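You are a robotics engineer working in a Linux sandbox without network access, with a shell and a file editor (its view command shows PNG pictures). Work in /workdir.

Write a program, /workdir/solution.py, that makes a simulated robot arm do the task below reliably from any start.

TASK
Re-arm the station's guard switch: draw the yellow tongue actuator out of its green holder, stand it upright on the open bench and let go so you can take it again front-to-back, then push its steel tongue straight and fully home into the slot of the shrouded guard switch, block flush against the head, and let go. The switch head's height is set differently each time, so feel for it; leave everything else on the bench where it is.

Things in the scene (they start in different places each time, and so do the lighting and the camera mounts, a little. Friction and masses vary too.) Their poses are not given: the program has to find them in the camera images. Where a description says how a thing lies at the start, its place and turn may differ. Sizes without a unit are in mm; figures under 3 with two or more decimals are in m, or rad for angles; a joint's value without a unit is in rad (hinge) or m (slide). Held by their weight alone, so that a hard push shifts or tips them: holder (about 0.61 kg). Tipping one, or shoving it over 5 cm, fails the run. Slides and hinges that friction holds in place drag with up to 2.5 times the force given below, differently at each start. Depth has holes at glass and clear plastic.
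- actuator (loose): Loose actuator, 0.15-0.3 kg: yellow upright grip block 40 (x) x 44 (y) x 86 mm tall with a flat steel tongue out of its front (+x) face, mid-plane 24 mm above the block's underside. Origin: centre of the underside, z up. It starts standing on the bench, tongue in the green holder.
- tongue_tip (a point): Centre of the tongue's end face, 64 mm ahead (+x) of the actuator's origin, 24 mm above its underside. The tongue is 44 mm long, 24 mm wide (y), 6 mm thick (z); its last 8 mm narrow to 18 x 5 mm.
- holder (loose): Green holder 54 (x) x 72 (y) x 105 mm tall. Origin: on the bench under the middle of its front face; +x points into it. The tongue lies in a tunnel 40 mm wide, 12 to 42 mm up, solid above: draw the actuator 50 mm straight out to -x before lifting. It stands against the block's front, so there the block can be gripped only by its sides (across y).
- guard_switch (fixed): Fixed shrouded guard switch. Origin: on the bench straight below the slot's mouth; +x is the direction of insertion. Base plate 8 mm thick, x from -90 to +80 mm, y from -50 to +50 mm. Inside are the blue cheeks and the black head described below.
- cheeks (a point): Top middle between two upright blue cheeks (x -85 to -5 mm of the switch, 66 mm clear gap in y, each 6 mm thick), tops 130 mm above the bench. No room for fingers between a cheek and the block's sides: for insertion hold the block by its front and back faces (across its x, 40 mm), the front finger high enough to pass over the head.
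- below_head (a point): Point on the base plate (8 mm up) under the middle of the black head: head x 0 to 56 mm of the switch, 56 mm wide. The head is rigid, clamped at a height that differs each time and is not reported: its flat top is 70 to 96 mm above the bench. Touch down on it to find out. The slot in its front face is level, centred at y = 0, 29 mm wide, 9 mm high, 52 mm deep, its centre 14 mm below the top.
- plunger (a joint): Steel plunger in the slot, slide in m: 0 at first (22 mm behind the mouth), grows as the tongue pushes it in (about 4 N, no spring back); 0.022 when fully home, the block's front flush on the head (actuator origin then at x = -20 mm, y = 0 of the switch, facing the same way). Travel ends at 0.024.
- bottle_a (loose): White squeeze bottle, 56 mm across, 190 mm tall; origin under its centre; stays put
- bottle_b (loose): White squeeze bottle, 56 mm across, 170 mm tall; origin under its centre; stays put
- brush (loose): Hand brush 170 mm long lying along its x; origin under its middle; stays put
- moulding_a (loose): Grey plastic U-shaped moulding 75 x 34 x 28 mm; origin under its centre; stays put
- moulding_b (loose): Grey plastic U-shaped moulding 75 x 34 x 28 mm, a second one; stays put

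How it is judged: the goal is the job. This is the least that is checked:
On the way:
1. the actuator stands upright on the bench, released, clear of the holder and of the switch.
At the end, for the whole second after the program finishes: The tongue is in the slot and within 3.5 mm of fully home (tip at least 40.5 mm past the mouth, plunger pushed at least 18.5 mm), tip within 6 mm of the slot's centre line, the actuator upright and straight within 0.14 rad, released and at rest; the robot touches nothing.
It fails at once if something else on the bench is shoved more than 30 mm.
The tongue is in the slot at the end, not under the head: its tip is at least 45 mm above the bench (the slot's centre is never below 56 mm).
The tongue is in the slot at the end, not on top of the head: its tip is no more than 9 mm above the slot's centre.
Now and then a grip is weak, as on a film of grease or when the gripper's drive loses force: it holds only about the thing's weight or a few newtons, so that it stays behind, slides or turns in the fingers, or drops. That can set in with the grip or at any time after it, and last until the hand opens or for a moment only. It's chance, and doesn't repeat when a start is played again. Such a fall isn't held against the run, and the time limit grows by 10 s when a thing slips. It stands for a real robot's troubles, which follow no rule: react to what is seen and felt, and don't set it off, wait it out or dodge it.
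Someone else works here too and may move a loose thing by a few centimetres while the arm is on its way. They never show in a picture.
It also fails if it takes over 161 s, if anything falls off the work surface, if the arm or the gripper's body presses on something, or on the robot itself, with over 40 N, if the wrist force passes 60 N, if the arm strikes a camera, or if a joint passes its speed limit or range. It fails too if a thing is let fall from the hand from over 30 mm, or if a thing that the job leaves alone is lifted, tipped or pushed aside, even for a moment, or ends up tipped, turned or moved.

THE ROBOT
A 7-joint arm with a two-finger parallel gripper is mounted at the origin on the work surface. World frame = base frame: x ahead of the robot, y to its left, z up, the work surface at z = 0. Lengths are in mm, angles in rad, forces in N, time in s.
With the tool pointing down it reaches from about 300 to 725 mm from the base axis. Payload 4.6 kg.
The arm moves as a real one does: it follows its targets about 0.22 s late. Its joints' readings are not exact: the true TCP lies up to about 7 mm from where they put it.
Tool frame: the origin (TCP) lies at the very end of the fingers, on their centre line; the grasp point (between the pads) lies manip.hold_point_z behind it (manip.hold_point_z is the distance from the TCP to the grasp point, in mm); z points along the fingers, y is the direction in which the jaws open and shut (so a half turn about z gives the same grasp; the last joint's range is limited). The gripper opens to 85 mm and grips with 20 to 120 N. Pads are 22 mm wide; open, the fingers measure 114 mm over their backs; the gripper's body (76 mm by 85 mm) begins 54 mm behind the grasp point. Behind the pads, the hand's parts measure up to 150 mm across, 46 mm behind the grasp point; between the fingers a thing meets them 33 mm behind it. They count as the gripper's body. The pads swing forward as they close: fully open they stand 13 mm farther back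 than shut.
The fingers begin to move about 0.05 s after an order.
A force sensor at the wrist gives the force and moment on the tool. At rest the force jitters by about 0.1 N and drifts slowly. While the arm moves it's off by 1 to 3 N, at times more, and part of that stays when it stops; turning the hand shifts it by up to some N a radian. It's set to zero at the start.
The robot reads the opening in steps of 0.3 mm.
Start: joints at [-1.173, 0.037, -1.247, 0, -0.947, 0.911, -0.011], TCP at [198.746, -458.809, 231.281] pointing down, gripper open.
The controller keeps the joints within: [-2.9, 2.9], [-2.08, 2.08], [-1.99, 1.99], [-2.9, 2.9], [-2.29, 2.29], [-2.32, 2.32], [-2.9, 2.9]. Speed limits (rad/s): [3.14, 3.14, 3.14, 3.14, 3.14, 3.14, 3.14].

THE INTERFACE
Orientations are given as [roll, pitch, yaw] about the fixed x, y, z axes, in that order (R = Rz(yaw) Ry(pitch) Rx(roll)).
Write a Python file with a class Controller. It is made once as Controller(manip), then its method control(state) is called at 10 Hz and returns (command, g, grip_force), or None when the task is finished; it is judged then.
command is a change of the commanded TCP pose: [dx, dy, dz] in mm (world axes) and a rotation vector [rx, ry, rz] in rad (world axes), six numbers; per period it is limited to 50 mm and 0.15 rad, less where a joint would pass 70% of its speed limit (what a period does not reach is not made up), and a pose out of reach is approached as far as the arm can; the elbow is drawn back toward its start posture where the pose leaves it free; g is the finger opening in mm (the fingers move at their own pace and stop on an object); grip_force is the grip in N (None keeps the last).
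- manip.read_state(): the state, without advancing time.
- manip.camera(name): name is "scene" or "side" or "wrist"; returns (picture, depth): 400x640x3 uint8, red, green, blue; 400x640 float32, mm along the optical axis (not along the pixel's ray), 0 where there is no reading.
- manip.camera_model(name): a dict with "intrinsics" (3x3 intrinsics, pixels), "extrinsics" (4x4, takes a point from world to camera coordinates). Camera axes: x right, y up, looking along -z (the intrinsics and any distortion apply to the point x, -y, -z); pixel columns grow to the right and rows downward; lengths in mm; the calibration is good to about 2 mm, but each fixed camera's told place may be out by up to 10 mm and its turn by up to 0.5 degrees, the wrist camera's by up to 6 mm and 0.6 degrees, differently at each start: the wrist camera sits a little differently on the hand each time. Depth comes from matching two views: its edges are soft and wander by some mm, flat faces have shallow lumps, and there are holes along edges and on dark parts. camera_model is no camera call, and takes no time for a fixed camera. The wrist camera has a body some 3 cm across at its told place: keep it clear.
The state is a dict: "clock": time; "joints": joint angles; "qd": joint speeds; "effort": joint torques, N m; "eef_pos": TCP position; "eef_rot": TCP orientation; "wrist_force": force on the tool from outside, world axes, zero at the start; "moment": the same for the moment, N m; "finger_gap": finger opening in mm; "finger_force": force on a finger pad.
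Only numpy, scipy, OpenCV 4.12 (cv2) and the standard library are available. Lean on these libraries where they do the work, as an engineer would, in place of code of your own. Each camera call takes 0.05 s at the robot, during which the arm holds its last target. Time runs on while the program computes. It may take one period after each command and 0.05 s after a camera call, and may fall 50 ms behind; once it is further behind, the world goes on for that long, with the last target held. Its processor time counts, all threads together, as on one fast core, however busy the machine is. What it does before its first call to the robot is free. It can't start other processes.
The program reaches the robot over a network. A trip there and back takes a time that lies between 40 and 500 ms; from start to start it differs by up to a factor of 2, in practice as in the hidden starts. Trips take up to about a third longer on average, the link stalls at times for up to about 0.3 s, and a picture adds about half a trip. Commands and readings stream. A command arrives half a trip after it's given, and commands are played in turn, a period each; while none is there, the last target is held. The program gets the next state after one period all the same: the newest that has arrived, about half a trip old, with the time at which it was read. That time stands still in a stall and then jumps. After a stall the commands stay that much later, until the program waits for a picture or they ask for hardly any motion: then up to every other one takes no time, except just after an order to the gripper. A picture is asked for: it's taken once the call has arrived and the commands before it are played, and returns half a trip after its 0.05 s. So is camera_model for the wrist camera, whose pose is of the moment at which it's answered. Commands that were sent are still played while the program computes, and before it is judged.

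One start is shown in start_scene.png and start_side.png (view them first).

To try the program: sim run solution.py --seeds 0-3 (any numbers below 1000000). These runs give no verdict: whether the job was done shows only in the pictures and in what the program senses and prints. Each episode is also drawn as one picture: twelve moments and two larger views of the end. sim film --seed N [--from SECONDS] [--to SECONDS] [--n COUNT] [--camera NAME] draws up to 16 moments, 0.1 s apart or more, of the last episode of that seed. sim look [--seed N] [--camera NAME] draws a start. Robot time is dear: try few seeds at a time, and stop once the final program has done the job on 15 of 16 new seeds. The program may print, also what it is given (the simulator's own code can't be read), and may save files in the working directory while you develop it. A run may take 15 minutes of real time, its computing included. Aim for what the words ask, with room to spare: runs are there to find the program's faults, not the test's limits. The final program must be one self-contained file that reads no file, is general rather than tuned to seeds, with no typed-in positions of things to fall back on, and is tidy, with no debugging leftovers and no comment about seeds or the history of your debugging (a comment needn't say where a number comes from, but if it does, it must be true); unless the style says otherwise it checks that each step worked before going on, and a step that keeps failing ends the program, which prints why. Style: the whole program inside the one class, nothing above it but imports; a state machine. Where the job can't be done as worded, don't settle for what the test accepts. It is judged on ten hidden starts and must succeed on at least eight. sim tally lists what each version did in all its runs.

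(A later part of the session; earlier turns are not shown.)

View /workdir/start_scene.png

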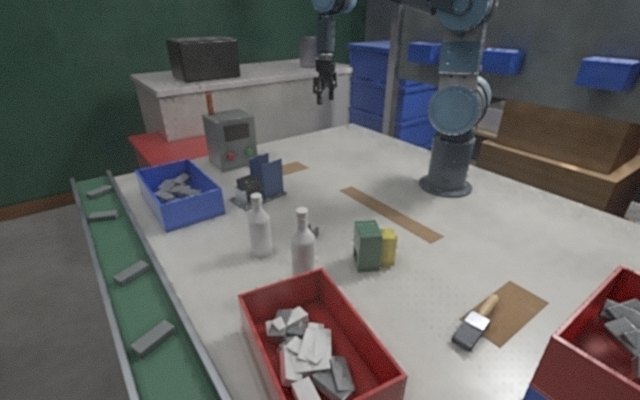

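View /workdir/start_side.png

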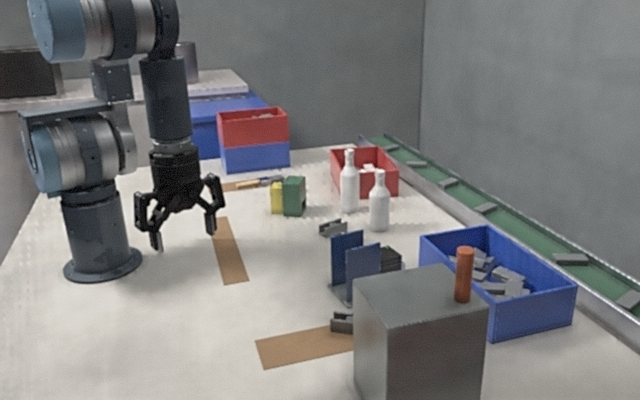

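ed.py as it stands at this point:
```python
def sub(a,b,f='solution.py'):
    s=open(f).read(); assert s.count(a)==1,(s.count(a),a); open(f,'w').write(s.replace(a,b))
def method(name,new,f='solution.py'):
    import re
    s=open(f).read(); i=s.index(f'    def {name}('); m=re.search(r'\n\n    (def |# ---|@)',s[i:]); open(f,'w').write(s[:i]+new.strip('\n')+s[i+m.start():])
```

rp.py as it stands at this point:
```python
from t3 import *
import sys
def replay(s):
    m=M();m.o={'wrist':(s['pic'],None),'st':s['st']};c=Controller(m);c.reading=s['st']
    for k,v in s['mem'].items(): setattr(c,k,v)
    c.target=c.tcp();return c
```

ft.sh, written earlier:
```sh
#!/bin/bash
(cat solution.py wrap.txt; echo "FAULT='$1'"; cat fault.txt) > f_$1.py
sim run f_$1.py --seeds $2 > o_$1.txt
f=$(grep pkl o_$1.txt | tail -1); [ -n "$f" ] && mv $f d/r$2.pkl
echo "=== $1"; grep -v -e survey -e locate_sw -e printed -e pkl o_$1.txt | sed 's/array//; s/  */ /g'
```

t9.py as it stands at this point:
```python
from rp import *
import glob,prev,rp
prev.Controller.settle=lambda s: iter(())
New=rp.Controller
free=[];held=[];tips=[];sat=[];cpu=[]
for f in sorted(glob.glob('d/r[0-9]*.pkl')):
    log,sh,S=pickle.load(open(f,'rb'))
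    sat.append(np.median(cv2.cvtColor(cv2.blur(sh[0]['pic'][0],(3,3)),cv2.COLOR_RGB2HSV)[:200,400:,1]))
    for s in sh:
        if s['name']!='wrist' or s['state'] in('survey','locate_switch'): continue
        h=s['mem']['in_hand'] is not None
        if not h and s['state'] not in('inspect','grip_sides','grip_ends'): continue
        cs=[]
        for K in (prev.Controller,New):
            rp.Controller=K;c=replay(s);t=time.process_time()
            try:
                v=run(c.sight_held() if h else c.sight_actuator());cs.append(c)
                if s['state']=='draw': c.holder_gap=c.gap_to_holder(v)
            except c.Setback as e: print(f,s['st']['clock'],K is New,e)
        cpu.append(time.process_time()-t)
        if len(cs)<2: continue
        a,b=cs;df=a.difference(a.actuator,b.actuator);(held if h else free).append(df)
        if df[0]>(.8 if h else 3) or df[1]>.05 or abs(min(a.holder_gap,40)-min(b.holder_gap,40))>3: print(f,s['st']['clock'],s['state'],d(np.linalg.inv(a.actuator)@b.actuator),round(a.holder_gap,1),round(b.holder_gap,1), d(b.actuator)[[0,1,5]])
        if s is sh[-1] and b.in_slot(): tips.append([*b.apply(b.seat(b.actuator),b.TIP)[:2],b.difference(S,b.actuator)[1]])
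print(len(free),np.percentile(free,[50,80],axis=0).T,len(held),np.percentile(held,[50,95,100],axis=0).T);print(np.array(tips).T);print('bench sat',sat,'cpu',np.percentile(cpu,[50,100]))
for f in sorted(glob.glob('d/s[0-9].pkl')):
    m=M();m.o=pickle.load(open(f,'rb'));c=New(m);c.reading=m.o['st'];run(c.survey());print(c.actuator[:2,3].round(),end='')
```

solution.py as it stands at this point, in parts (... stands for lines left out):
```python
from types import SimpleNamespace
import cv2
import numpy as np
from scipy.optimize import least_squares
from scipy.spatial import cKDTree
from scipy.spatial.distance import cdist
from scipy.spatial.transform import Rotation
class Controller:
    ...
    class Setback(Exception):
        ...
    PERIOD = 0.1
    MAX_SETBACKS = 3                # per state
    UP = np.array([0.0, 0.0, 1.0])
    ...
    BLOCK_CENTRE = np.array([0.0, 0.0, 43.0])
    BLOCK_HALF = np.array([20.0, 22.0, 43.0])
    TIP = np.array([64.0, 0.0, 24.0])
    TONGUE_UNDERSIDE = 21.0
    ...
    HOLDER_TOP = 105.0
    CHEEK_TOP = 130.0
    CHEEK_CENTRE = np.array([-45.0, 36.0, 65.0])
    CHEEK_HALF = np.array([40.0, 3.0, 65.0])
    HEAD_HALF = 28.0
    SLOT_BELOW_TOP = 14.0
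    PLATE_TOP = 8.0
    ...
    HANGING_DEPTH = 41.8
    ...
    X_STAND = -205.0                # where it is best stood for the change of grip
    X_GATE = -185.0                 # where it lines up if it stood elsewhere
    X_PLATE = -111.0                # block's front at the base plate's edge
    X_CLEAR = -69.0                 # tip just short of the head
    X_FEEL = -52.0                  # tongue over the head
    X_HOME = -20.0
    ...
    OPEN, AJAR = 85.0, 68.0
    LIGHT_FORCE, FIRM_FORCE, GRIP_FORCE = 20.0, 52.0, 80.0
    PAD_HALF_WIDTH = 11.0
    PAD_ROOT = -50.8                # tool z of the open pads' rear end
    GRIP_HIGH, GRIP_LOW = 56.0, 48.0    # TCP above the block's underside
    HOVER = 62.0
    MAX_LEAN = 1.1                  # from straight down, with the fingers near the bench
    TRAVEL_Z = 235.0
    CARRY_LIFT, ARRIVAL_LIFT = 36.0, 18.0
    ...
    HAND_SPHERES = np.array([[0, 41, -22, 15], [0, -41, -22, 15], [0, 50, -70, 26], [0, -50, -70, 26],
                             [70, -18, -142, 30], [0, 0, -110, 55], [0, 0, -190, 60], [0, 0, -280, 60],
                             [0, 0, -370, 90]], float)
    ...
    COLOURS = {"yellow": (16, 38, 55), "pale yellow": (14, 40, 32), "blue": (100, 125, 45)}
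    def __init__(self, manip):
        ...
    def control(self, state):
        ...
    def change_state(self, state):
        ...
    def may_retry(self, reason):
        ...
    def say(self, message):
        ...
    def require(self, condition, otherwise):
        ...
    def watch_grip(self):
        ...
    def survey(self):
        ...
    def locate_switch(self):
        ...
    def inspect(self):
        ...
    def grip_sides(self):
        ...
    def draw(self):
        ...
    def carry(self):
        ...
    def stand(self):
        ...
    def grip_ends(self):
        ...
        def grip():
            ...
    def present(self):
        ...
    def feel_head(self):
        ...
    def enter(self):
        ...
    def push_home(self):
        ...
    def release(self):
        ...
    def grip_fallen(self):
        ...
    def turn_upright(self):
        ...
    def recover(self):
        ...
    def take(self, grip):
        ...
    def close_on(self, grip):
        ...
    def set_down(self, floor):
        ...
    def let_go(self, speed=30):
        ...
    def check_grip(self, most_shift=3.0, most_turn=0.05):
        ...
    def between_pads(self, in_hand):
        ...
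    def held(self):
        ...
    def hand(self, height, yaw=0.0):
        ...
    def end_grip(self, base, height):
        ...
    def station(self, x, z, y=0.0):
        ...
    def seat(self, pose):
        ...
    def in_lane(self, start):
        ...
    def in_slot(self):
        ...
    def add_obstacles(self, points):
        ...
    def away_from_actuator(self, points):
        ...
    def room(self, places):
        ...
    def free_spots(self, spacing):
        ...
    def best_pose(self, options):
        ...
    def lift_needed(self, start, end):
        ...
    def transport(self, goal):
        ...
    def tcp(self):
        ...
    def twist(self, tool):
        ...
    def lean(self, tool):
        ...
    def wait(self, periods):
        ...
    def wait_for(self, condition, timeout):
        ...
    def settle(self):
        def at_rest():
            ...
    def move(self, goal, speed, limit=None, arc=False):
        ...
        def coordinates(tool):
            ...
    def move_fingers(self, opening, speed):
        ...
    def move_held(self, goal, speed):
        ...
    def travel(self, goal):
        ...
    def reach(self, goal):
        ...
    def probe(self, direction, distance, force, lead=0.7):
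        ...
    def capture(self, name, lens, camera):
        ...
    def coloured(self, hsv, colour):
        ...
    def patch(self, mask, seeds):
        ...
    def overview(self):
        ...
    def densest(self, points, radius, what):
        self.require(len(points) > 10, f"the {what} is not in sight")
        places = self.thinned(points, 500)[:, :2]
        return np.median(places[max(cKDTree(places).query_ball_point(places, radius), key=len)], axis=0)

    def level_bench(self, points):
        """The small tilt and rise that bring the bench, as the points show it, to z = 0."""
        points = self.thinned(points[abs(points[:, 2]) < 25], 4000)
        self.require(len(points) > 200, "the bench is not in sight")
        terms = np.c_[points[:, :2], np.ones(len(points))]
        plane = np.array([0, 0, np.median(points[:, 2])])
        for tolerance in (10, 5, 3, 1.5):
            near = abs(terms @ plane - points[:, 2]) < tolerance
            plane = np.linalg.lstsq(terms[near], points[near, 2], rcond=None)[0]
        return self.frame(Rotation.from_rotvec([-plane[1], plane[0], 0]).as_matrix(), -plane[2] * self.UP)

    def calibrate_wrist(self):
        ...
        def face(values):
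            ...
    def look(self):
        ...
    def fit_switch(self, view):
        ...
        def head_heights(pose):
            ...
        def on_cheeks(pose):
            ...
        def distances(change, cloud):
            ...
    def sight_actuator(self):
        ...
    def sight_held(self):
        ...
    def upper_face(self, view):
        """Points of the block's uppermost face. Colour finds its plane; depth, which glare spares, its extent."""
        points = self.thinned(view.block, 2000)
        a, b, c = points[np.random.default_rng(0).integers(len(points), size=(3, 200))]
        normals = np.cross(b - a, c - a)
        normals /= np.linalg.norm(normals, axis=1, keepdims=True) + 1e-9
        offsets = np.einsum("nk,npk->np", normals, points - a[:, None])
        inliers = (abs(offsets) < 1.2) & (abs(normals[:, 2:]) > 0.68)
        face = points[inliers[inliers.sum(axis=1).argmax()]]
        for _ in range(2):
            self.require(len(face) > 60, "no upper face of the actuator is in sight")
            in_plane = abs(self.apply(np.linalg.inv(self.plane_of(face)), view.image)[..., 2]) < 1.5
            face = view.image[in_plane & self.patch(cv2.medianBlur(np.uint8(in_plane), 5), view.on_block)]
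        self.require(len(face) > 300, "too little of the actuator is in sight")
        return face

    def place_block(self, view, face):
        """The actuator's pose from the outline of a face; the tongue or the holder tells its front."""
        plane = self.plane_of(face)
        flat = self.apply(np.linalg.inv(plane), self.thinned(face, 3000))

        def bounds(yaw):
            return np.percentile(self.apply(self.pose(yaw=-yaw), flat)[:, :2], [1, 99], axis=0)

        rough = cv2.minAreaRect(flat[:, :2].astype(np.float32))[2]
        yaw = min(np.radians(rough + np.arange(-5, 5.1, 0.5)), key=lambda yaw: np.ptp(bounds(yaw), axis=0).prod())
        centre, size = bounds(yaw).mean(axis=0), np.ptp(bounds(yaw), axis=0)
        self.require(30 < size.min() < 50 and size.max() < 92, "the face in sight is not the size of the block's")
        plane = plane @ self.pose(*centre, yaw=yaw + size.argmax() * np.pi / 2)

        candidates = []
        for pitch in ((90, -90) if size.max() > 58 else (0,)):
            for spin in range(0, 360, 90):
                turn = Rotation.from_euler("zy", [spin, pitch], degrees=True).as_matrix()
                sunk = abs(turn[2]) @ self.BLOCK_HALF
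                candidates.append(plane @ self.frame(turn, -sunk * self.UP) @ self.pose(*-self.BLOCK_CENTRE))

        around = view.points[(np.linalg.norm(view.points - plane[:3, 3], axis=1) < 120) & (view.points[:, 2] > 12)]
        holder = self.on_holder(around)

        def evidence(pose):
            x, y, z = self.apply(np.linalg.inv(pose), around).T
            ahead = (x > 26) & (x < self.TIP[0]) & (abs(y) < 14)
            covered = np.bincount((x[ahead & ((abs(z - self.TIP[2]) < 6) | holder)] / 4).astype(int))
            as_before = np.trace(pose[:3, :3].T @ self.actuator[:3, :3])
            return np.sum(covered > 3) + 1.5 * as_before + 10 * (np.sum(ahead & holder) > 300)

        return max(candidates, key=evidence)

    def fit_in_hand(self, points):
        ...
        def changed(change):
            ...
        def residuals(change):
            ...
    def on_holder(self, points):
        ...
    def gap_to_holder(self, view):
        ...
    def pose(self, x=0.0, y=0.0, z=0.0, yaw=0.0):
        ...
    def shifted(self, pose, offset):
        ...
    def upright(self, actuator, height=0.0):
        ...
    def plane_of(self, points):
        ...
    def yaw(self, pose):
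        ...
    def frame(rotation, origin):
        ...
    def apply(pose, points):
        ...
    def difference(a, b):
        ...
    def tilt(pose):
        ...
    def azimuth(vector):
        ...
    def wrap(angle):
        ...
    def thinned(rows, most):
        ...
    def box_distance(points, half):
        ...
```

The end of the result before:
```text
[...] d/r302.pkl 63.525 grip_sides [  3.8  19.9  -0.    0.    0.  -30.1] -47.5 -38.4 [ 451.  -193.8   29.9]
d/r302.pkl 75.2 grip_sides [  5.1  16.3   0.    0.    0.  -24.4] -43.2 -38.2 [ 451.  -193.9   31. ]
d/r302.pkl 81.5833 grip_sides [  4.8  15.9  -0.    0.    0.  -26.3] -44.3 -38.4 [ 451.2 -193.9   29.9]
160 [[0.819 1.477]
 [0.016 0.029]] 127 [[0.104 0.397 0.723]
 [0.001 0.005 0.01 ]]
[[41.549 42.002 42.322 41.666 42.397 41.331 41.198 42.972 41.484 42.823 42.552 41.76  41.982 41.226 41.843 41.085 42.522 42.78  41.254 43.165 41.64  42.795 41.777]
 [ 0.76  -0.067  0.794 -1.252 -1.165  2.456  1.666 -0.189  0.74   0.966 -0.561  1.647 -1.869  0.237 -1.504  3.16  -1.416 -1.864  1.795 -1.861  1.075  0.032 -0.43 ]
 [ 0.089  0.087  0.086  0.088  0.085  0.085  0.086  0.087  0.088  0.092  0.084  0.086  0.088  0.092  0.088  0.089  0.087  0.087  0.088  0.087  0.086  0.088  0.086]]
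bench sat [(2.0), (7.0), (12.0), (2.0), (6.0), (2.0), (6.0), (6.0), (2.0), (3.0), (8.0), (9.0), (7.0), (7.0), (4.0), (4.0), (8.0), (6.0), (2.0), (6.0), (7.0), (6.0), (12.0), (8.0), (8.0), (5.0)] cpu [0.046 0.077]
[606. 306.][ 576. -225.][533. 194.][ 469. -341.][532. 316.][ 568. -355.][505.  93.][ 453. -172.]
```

```bash
cd /workdir; python3 - <<'E'
from ed import *
sub('''            face = view.image[in_plane & self.patch(cv2.medianBlur(np.uint8(in_plane), 5), view.on_block)]
''','''            in_plane &= self.patch(cv2.medianBlur(np.uint8(in_plane), 5), view.on_block)
            face = view.image[in_plane]
''')
sub('''in sight")
        return face
''','''in sight")
        # Where the colour covers the whole face, its edges are truer than the depth's.
        coloured = view.image[in_plane & view.on_block]
        return coloured if len(coloured) > 0.85 * len(face) else face
''')
E
python3 t9.py | sed 's/np.float64//g' | grep -v -e r30 -e "bench sat"; cat > t10.py <<'E'
from rp import *
import glob
e=[]
for f in sorted(glob.glob('d/r[0-9]*.pkl')):
    log,sh,S=pickle.load(open(f,'rb'));y=[]
    for s,n in zip(sh,sh[1:]):
        if s['state']=='inspect' and n['state'] in('grip_sides','grip_ends'):
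            a=replay(s);run(a.sight_actuator());b=replay(n);run(b.sight_actuator());e.append(a.difference(a.actuator,b.actuator))
print(len(e),np.percentile(e,[50,90,100],axis=0).T)
E
python3 t10.py
```

```text
d/r12.pkl 86.8667 inspect [-0.9  4.3 -0.   0.2  0.1 -2.4] inf inf [423.  382.8 -16.5]
d/r13.pkl 83.5333 inspect [-1.2  2.9 -0.1 -0.1  0.1  0.2] inf inf [496.7 276.3 -18.9]
d/r20.pkl 59.775 grip_ends [-0.3  1.6 -0.   0.   0.  -3.3] inf inf [295.4 183.8  18.7]
d/r24.pkl 18.9583 inspect [-0.4  0.6 -0.   0.   0.   3.1] -40.5 -40.2 [ 422.1 -181.9   18.4]
160 [[0.737 1.603]
 [0.014 0.032]] 127 [[0.104 0.397 0.723]
 [0.001 0.005 0.01 ]]
[[41.581 41.992 42.406 41.876 42.492 41.476 41.348 42.987 41.685 42.946 42.666 41.787 42.064 41.328 41.936 41.228 42.546 42.845 41.424 43.301 41.83  42.935 41.732]
 [ 2.518 -1.436 -0.517 -1.086 -0.794  0.98   3.438 -1.613 -0.11  -0.095 -1.291  1.368 -2.213 -0.289  0.471  3.182 -0.644 -2.402  0.532 -1.234  1.073 -2.38  -1.269]
 [ 0.093  0.088  0.085  0.087  0.085  0.088  0.086  0.087  0.088  0.088  0.084  0.086  0.087  0.093  0.087  0.089  0.087  0.087  0.087  0.087  0.086  0.088  0.088]]
[606. 306.][ 576. -225.][533. 194.][ 469. -341.][532. 316.][ 568. -355.][505.  93.][ 453. -172.]
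58 [[1.13  2.175 2.363]
 [0.014 0.034 0.074]]
```

```bash
cd /workdir; cat > t11.py <<'E'
from rp import *
import glob,prev,rp
prev.Controller.settle=lambda s: iter(())
New=rp.Controller;ims=[]
for f in sorted(glob.glob('d/r[0-9]*.pkl'))[1:14]:
    log,sh,S=pickle.load(open(f,'rb'));s=sh[-1]
    if s['state']!='inspect': continue
    rp.Controller=prev.Controller;a=replay(s);run(a.sight_actuator())
    rp.Controller=New;c=replay(s);v=run(c.look());F=c.upper_face(v);run(c.sight_actuator())
    L=c.apply(np.linalg.inv(c.actuator),F);B=c.apply(np.linalg.inv(c.actuator),v.block)
    print(f,len(F),np.sum(B[:,2]>84.5),np.percentile(L[:,:2],[1,99],axis=0).T.ravel().round(1),'top',*[k.apply(k.seat(k.actuator),[0,0,86])[:2].round(1) for k in(a,c)],*[d(k.seat(k.actuator))[3:] for k in (a,c)])
    im=np.full((300,300,3),255,np.uint8);Q=c.apply(np.linalg.inv(S),F);Q=Q[(abs(Q[:,0]+27)<29)&(abs(Q[:,1])<29)];im[(150+Q[:,1]*5).astype(int),(150+(Q[:,0]+27)*5).astype(int)]=0
    cv2.rectangle(im,(50,40),(250,260),(0,0,255));ims.append(im)
cv2.imwrite('m1.png',np.vstack([np.hstack(ims[:6]),np.hstack(ims[6:12])]))
E
python3 t11.py
```

View /workdir/m1.png

```text
d/r10.pkl 3755 3799 [-18.5  18.1 -20.8  20.9] top [-26.7  -2.1] [-27.2  -0.9] [ 0.1 -4.9  0.8] [ 0.1 -5.  -0.6]
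d/r103.pkl 3602 3668 [-18.1  18.4 -20.7  20.4] top [-26.3  -1.1] [-26.6   0.2] [ 0.  -4.7  0.1] [-0.3 -4.9 -0.4]
d/r105.pkl 3966 4012 [-18.5  18.4 -20.6  20.6] top [-27.2  -1.4] [-27.3  -0.7] [-0.1 -4.8 -1.2] [ 0.  -5.  -0.4]
d/r11.pkl 3774 3821 [-19.2  17.5 -20.1  21.1] top [-27.  -0.] [-26.5  -1.4] [ 0.1 -4.7  0.3] [ 0.2 -4.9  0.3]
d/r12.pkl 4001 4055 [-17.7  19.  -22.2  19. ] top [-26.7  -1.6] [-27.6   2.4] [-0.3 -5.   1.1] [ 0.1 -4.9 -1.3]
d/r13.pkl 3816 3874 [-17.3  19.2 -22.8  18.4] top [-26.6  -0.3] [-27.7   2.8] [ 0.  -5.   0.5] [-0.2 -4.9  0.7]
d/r2.pkl 3826 3868 [-19.   17.7 -20.4  20.8] top [-26.6   0.1] [-26.1  -1.2] [-0.2 -4.8  0.3] [ 0.1 -5.  -0.4]
d/r20.pkl 3856 3917 [-17.9  18.6 -20.9  20.3] top [-26.9   0.3] [-27.5   0. ] [ 0.1 -5.  -0.3] [ 0.  -5.1 -0.1]
d/r205.pkl 4067 4124 [-19.1  17.7 -20.2  21. ] top [-26.9   0.5] [-26.2  -1.2] [ 0.1 -5.1 -0.6] [ 0.1 -5.   0.8]
d/r21.pkl 4004 4043 [-19.4  17.4 -20.3  21. ] top [-27.2  -0.6] [-26.3  -0.7] [-0.  -5.1 -1. ] [ 0.2 -4.8 -0.6]
d/r22.pkl 3663 3705 [-17.9  18.7 -20.9  20.4] top [-26.7  -0.1] [-27.3   1.1] [-0.2 -4.9  0.6] [-0.3 -4.9  0.4]
d/r23.pkl 4119 4169 [-19.1  17.8 -20.2  21.2] top [-27.5  -2.1] [-27.   -3.4] [-0.1 -4.9  0. ] [-0.1 -4.9  1. ]
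```

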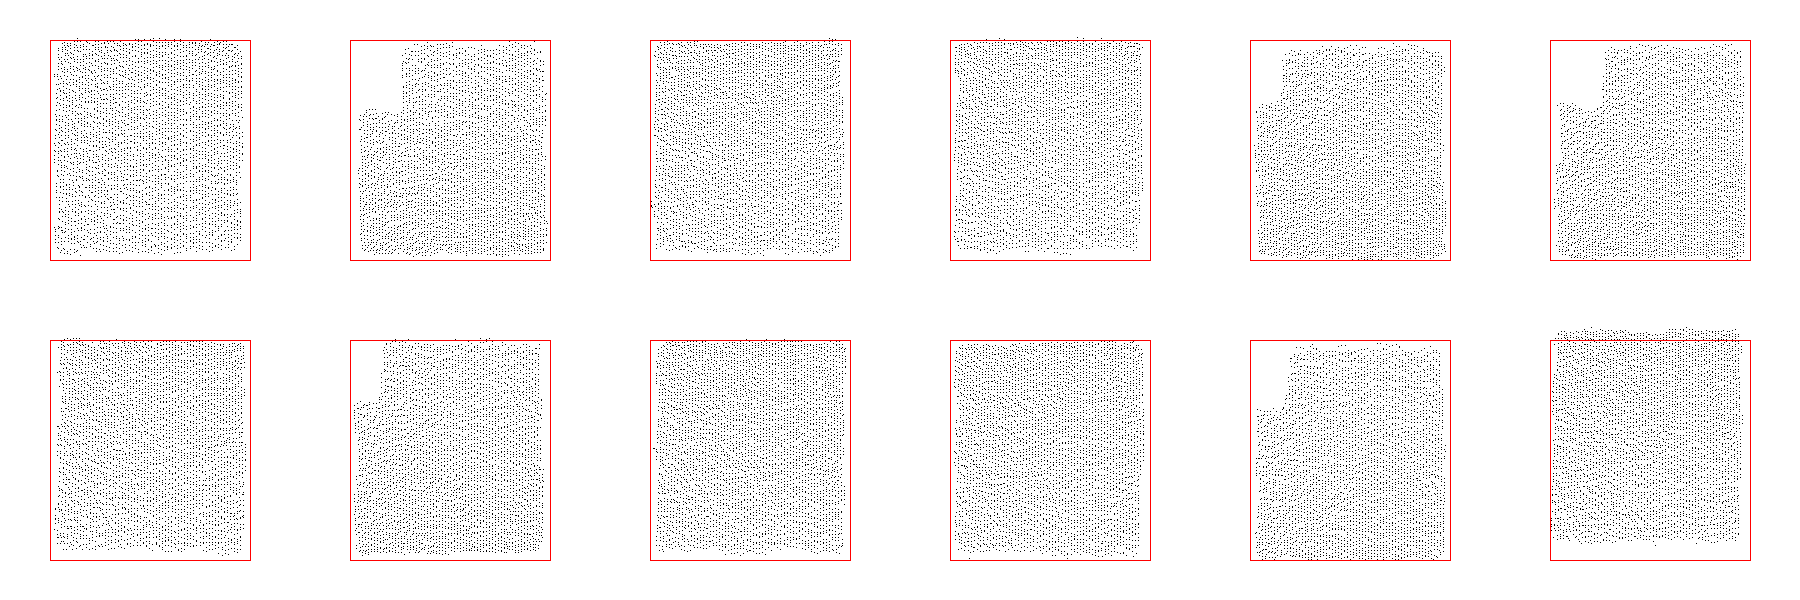

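```bash
cd /workdir; python3 - <<'E'
from ed import *
sub("plane @ self.pose(*centre, yaw=yaw + size.argmax() * np.pi / 2)","plane @ self.pose(yaw=yaw) @ self.pose(*centre, yaw=size.argmax() * np.pi / 2)")
E
python3 t9.py | sed 's/np.float64//g' | grep -v -e r30 -e "bench sat"; python3 t10.py; awk 'length>120' solution.py; md5sum solution.py; sim run solution.py --seeds 301-302 | grep -v -e printed -e drawn; sed -i 's/def set_down(s,floor,doubt)/def set_down(s,floor)/' fault.txt; ./ft.sh back 3 | grep -v "#"
```

```text
d/r20.pkl 59.775 grip_ends [-0.1  1.5 -0.   0.   0.  -3.3] inf inf [295.6 183.7  18.7]
d/r24.pkl 18.9583 inspect [-0.5  0.5 -0.   0.   0.   3.1] -40.5 -40.1 [ 422.  -182.1   18.4]
160 [[0.725 1.206]
 [0.014 0.032]] 127 [[0.104 0.397 0.723]
 [0.001 0.005 0.01 ]]
[[41.906 41.83  42.599 41.851 41.705 42.075 42.336 42.347 42.059 42.25  41.787 42.108 41.483 41.791 41.783 41.916 41.627 42.06  42.003 42.366 42.072 41.904 41.541]
 [ 1.798 -1.449 -0.656 -1.092 -0.39  -0.611  1.243 -1.412 -0.384  0.233 -0.93   1.099 -1.746 -0.921  0.437  1.95  -0.308 -1.997  0.156 -0.785  0.941 -2.093 -1.31 ]
 [ 0.093  0.088  0.085  0.087  0.085  0.088  0.086  0.087  0.088  0.088  0.084  0.086  0.087  0.093  0.087  0.089  0.087  0.087  0.087  0.087  0.086  0.088  0.088]]
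[606. 306.][ 576. -225.][533. 194.][ 469. -341.][532. 316.][ 568. -355.][505.  93.][ 453. -172.]
58 [[1.081 1.582 2.231]
 [0.014 0.034 0.074]]
c5d784fdf8b6b763ab6b4df157e9b9fe  solution.py
seed 301: ran (88.62 s, 0.07 s of it while the program computed)
  peaks (forces smoothed over 0.04 s; joint_speed as a share of its limit): {'wrist_N': 23.41, 'joint_speed': 0.41}
    66.9 s, feel_head: the head's top is felt at 75.3 mm, seen at 74.8 mm
    87.1 s, inspect: done: tongue 42.4 mm in, 0.2 mm off centre, 0.087 rad off straight
seed 302: ran (89.84 s, 0.06 s of it while the program computed)
  peaks (forces smoothed over 0.04 s; joint_speed as a share of its limit): {'wrist_N': 28.24, 'joint_speed': 0.5}
    66.5 s, feel_head: the head's top is felt at 77.8 mm, seen at 78.0 mm
    88.3 s, inspect: done: tongue 42.7 mm in, 1.1 mm off centre, 0.088 rad off straight
2 run
=== back
seed 3: ran (147.39 s, 0.43 s of it while the program computed)
 peaks (forces smoothed over 0.04 s; joint_speed as a share of its limit): {'wrist_N': 23.57, 'joint_speed': 0.59}
 FAULT 39.775
 42.0 s, stand: the actuator slipped out of the hand; trying again
 47.8 s, inspect: the actuator is not upright; trying again
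 57.1 s, grip_fallen: the fingers grip with only 13 N; trying again
 66.2 s, inspect: the actuator is not upright; trying again
 123.2 s, feel_head: the head's top is felt at 95.0 mm, seen at 95.0 mm
 145.7 s, inspect: done: tongue 41.8 mm in, 0.9 mm off centre, 0.088 rad off straight
seed 3 drawn, picture: /workdir/pics/film_72_3.png
1 run
```

```bash
cd /workdir; sim run solution.py --seeds 400-407 | grep -v -e printed -e drawn
```

```text
seed 400: ran (92.22 s)
  peaks (forces smoothed over 0.04 s; joint_speed as a share of its limit): {'wrist_N': 24.37, 'joint_speed': 0.4}
    68.5 s, feel_head: the head's top is felt at 78.3 mm, seen at 78.3 mm
    90.7 s, inspect: done: tongue 42.6 mm in, -0.6 mm off centre, 0.089 rad off straight
seed 401: ran (88.22 s, 0.06 s of it while the program computed)
  peaks (forces smoothed over 0.04 s; joint_speed as a share of its limit): {'wrist_N': 24.37, 'joint_speed': 0.47}
    64.5 s, feel_head: the head's top is felt at 86.8 mm, seen at 86.7 mm
    86.7 s, inspect: done: tongue 41.8 mm in, -1.2 mm off centre, 0.087 rad off straight
seed 402: ran (80.38 s, 0.05 s of it while the program computed)
  peaks (forces smoothed over 0.04 s; joint_speed as a share of its limit): {'wrist_N': 23.95, 'joint_speed': 0.5}
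    60.0 s, feel_head: the head's top is felt at 94.6 mm, seen at 94.3 mm
    78.9 s, inspect: done: tongue 41.4 mm in, -1.1 mm off centre, 0.086 rad off straight
seed 403: ran (86.68 s, 0.12 s of it while the program computed)
  peaks (forces smoothed over 0.04 s; joint_speed as a share of its limit): {'wrist_N': 26.95, 'joint_speed': 0.49}
    62.1 s, feel_head: the head's top is felt at 70.8 mm, seen at 70.4 mm
    85.1 s, inspect: done: tongue 42.4 mm in, 0.2 mm off centre, 0.085 rad off straight
seed 404: ran (90.18 s, 0.06 s of it while the program computed)
  peaks (forces smoothed over 0.04 s; joint_speed as a share of its limit): {'wrist_N': 26.23, 'joint_speed': 0.47}
    66.3 s, feel_head: the head's top is felt at 81.1 mm, seen at 81.0 mm
    88.6 s, inspect: done: tongue 41.8 mm in, -1.3 mm off centre, 0.085 rad off straight
seed 405: ran (83.02 s)
  peaks (forces smoothed over 0.04 s; joint_speed as a share of its limit): {'wrist_N': 28.98, 'joint_speed': 0.51}
    62.7 s, feel_head: the head's top is felt at 95.5 mm, seen at 95.5 mm
    81.5 s, inspect: done: tongue 41.9 mm in, 1.9 mm off centre, 0.088 rad off straight
seed 406: ran (97.05 s)
  peaks (forces smoothed over 0.04 s; joint_speed as a share of its limit): {'wrist_N': 27.57, 'joint_speed': 0.47}
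    24.0 s, grip_sides: the fingers grip with only 8 N; trying again
    76.2 s, feel_head: the head's top is felt at 73.0 mm, seen at 72.7 mm
    95.5 s, inspect: done: tongue 42.1 mm in, -0.4 mm off centre, 0.088 rad off straight
seed 407: ran (84.83 s, 0.11 s of it while the program computed)
  peaks (forces smoothed over 0.04 s; joint_speed as a share of its limit): {'wrist_N': 28.76, 'joint_speed': 0.47}
    63.0 s, feel_head: the head's top is felt at 72.0 mm, seen at 71.8 mm
    83.3 s, inspect: done: tongue 42.0 mm in, -1.1 mm off centre, 0.090 rad off straight
8 run
```

```bash
cd /workdir; sim run solution.py --seeds 408-415 | grep -v -e printed -e drawn; sim tally; md5sum solution.py; python3 - <<'E'
import cv2,glob,numpy as np
ims=[cv2.resize(cv2.imread(glob.glob(f'pics/film_*_{s}.png')[0])[675:],(960,360)) for s in range(400,416)]
for k in (0,1): cv2.imwrite(f'm{k+1}.png',np.vstack([np.hstack(ims[i:i+2]) for i in range(8*k,8*k+8,2)]))
E
```

View /workdir/m1.png

View /workdir/m2.png

```text
seed 408: ran (89.48 s)
  peaks (forces smoothed over 0.04 s; joint_speed as a share of its limit): {'wrist_N': 24.41, 'joint_speed': 0.47}
    65.2 s, feel_head: the head's top is felt at 82.3 mm, seen at 82.3 mm
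    87.9 s, inspect: done: tongue 41.9 mm in, -1.4 mm off centre, 0.088 rad off straight
seed 409: ran (87.12 s)
  peaks (forces smoothed over 0.04 s; joint_speed as a share of its limit): {'wrist_N': 30.68, 'joint_speed': 0.47}
    65.3 s, feel_head: the head's top is felt at 82.1 mm, seen at 82.0 mm
    85.6 s, inspect: done: tongue 42.4 mm in, 0.9 mm off centre, 0.089 rad off straight
seed 410: ran (88.22 s, 0.1 s of it while the program computed)
  peaks (forces smoothed over 0.04 s; joint_speed as a share of its limit): {'wrist_N': 25.8, 'joint_speed': 0.47}
    63.4 s, feel_head: the head's top is felt at 85.5 mm, seen at 85.4 mm
    86.6 s, inspect: done: tongue 42.1 mm in, -0.3 mm off centre, 0.087 rad off straight
seed 411: ran (87.78 s, 0.17 s of it while the program computed)
  peaks (forces smoothed over 0.04 s; joint_speed as a share of its limit): {'wrist_N': 27.5, 'joint_speed': 0.47}
    64.1 s, feel_head: the head's top is felt at 91.5 mm, seen at 91.2 mm
    86.2 s, inspect: done: tongue 41.6 mm in, 1.9 mm off centre, 0.088 rad off straight
seed 412: ran (84.01 s, 0.06 s of it while the program computed)
  peaks (forces smoothed over 0.04 s; joint_speed as a share of its limit): {'wrist_N': 26.7, 'joint_speed': 0.47}
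    60.7 s, feel_head: the head's top is felt at 80.4 mm, seen at 80.1 mm
    82.5 s, inspect: done: tongue 42.3 mm in, 2.2 mm off centre, 0.092 rad off straight
seed 413: ran (82.23 s)
  peaks (forces smoothed over 0.04 s; joint_speed as a share of its limit): {'wrist_N': 29.43, 'joint_speed': 0.47}
    60.2 s, feel_head: the head's top is felt at 90.5 mm, seen at 90.2 mm
    80.7 s, inspect: done: tongue 42.1 mm in, 1.3 mm off centre, 0.094 rad off straight
seed 414: ran (119.43 s, 0.31 s of it while the program computed)
  peaks (forces smoothed over 0.04 s; joint_speed as a share of its limit): {'wrist_N': 26.97, 'joint_speed': 0.47}
    50.4 s, grip_ends: the fingers grip with only 18 N; trying again
    64.3 s, present: the grip has lost its force; trying again
    94.9 s, feel_head: the head's top is felt at 72.4 mm, seen at 72.4 mm
    117.8 s, inspect: done: tongue 41.7 mm in, -1.3 mm off centre, 0.087 rad off straight
seed 415: ran (80.83 s)
  peaks (forces smoothed over 0.04 s; joint_speed as a share of its limit): {'wrist_N': 31.37, 'joint_speed': 0.47}
    61.4 s, feel_head: the head's top is felt at 87.3 mm, seen at 86.8 mm
    79.3 s, inspect: done: tongue 41.8 mm in, 1.0 mm off centre, 0.088 rad off straight
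8 run
versions 1-14: 33 runs
version 15, f_back.py: 1 runs, on seeds 21; peak wrist force 27 N, highest fall 4 mm, largest shift of a thing to be left alone 0 mm
version 16, f_back.py: 1 runs, on seeds 2; peak wrist force 29 N, highest fall 4 mm, largest shift of a thing to be left alone 0 mm
version 17, f_carry.py: 1 runs, on seeds 26; peak wrist force 30 N, highest fall 9 mm, largest shift of a thing to be left alone 0 mm
version 18, f_back.py: 2 runs, on seeds 3,25; peak wrist force 27 N, highest fall 37 mm, largest shift of a thing to be left alone 0 mm
version 19, solution.py: 8 runs, on seeds 100-107; peak wrist force 32 N, highest fall 0 mm, largest shift of a thing to be left alone 0 mm
version 20, dev.py: 3 runs, on seeds 103,105-106; peak wrist force 31 N, highest fall 0 mm, largest shift of a thing to be left alone 0 mm
version 21, solution.py: 9 runs, on seeds 106,200-207; peak wrist force 29 N, highest fall 0 mm, largest shift of a thing to be left alone 0 mm
version 22, dev.py: 1 runs, on seeds 205; peak wrist force 27 N, highest fall 0 mm, largest shift of a thing to be left alone 0 mm
version 23, solution.py: 8 runs, on seeds 300-307; peak wrist force 32 N, highest fall 0 mm, largest shift of a thing to be left alone 0 mm
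version 24, dev.py: 2 runs, on seeds 301-302; peak wrist force 1 N, highest fall 0 mm, largest shift of a thing to be left alone 0 mm
version 25, solution.py as it stands: 18 runs, on seeds 301-302,400-415; peak wrist force 31 N, highest fall 0 mm, largest shift of a thing to be left alone 0 mm
version 26, f_back.py: 1 runs, on seeds 3; peak wrist force 24 N, highest fall 23 mm, largest shift of a thing to be left alone 0 mm
c5d784fdf8b6b763ab6b4df157e9b9fe  solution.py
```

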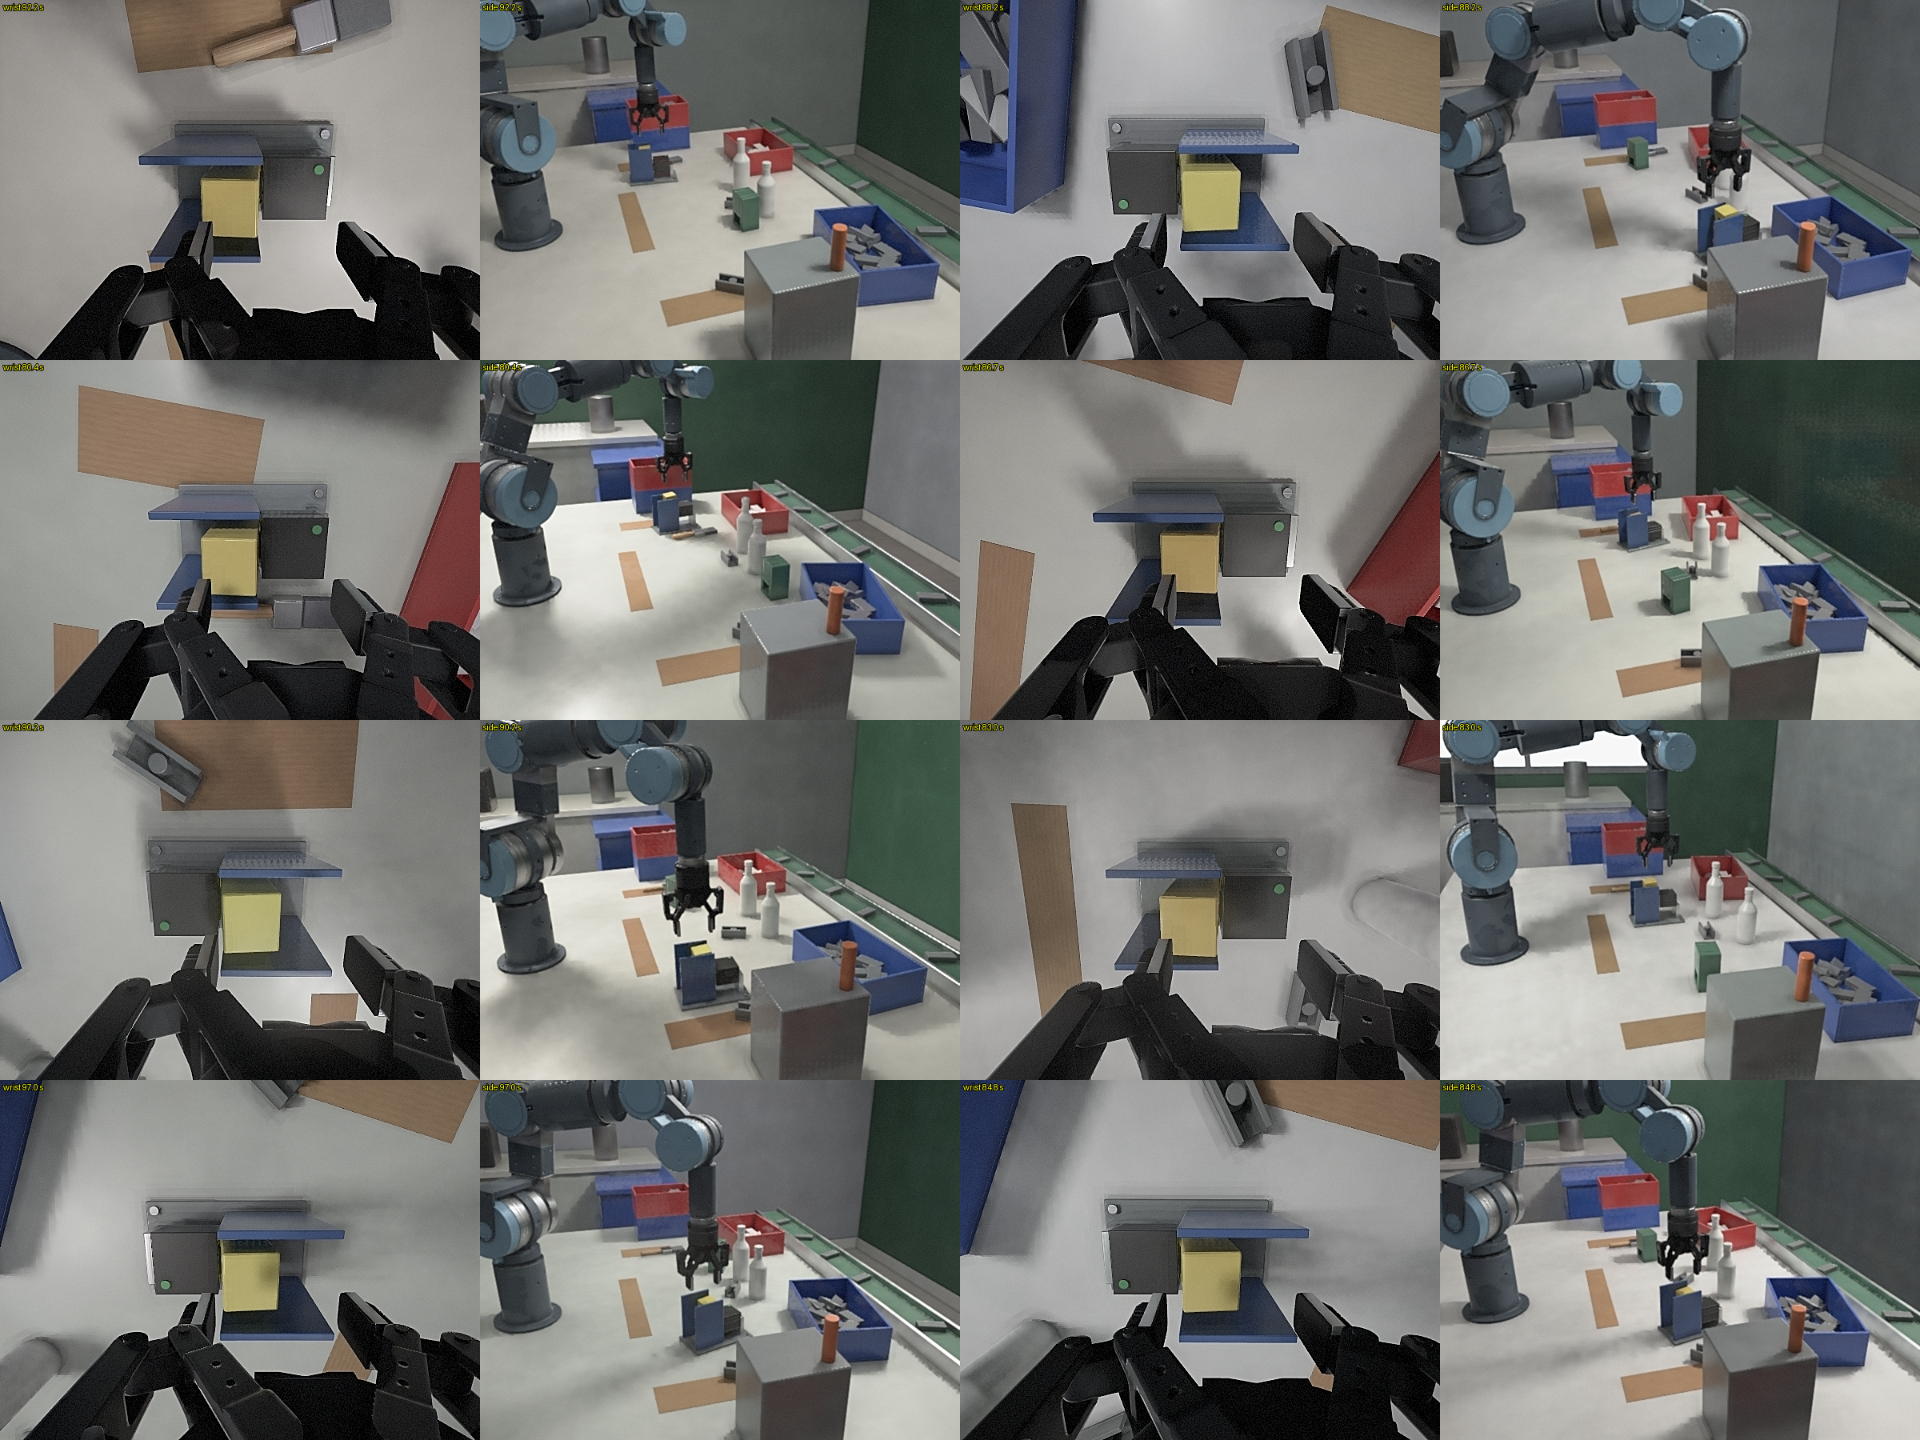

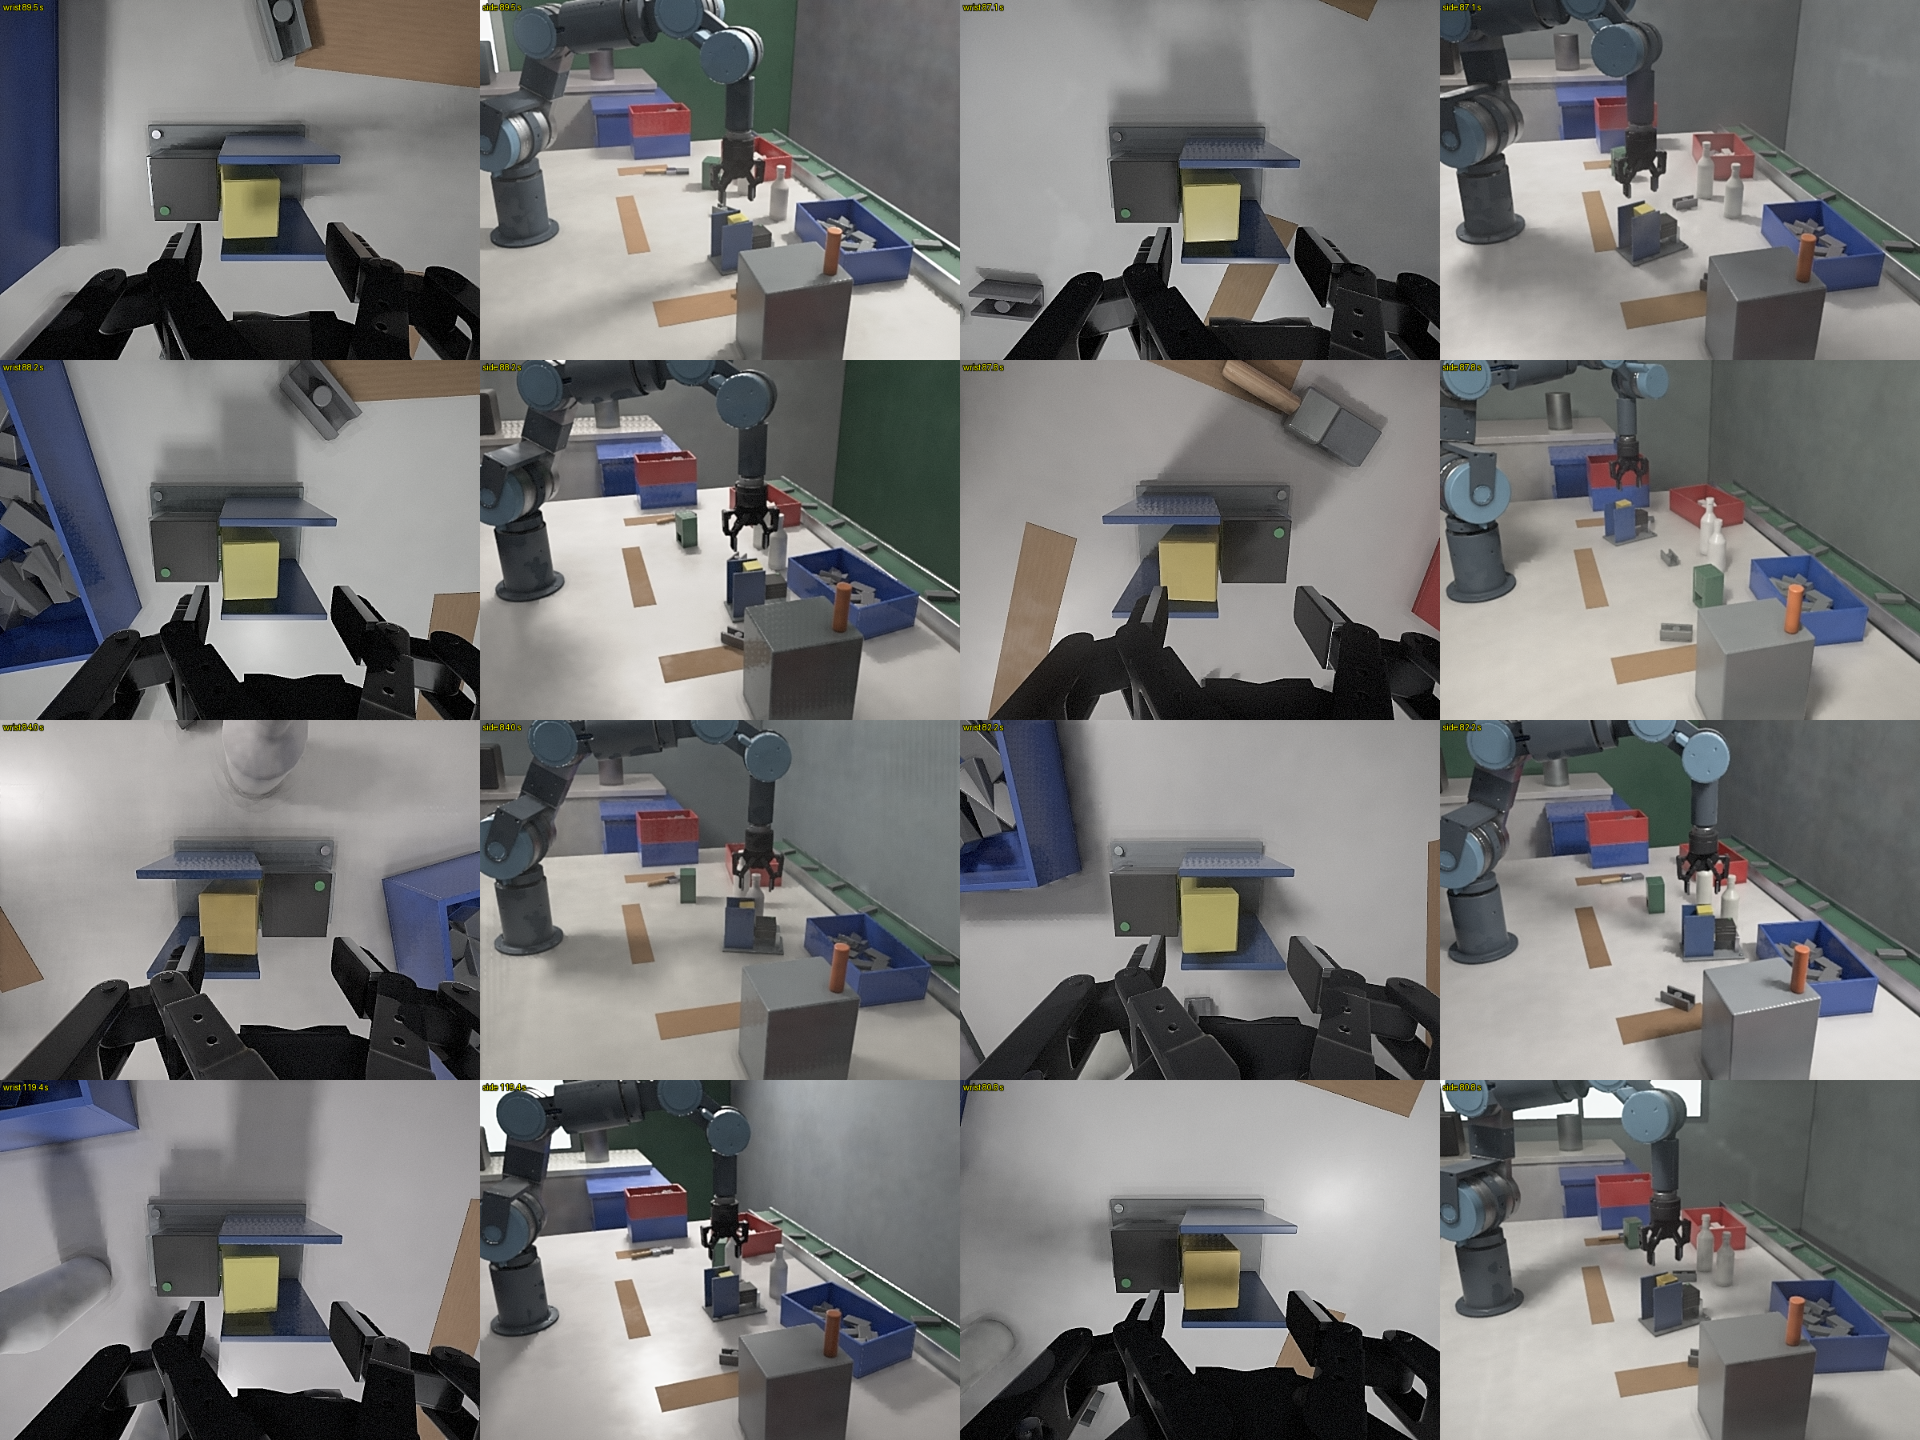

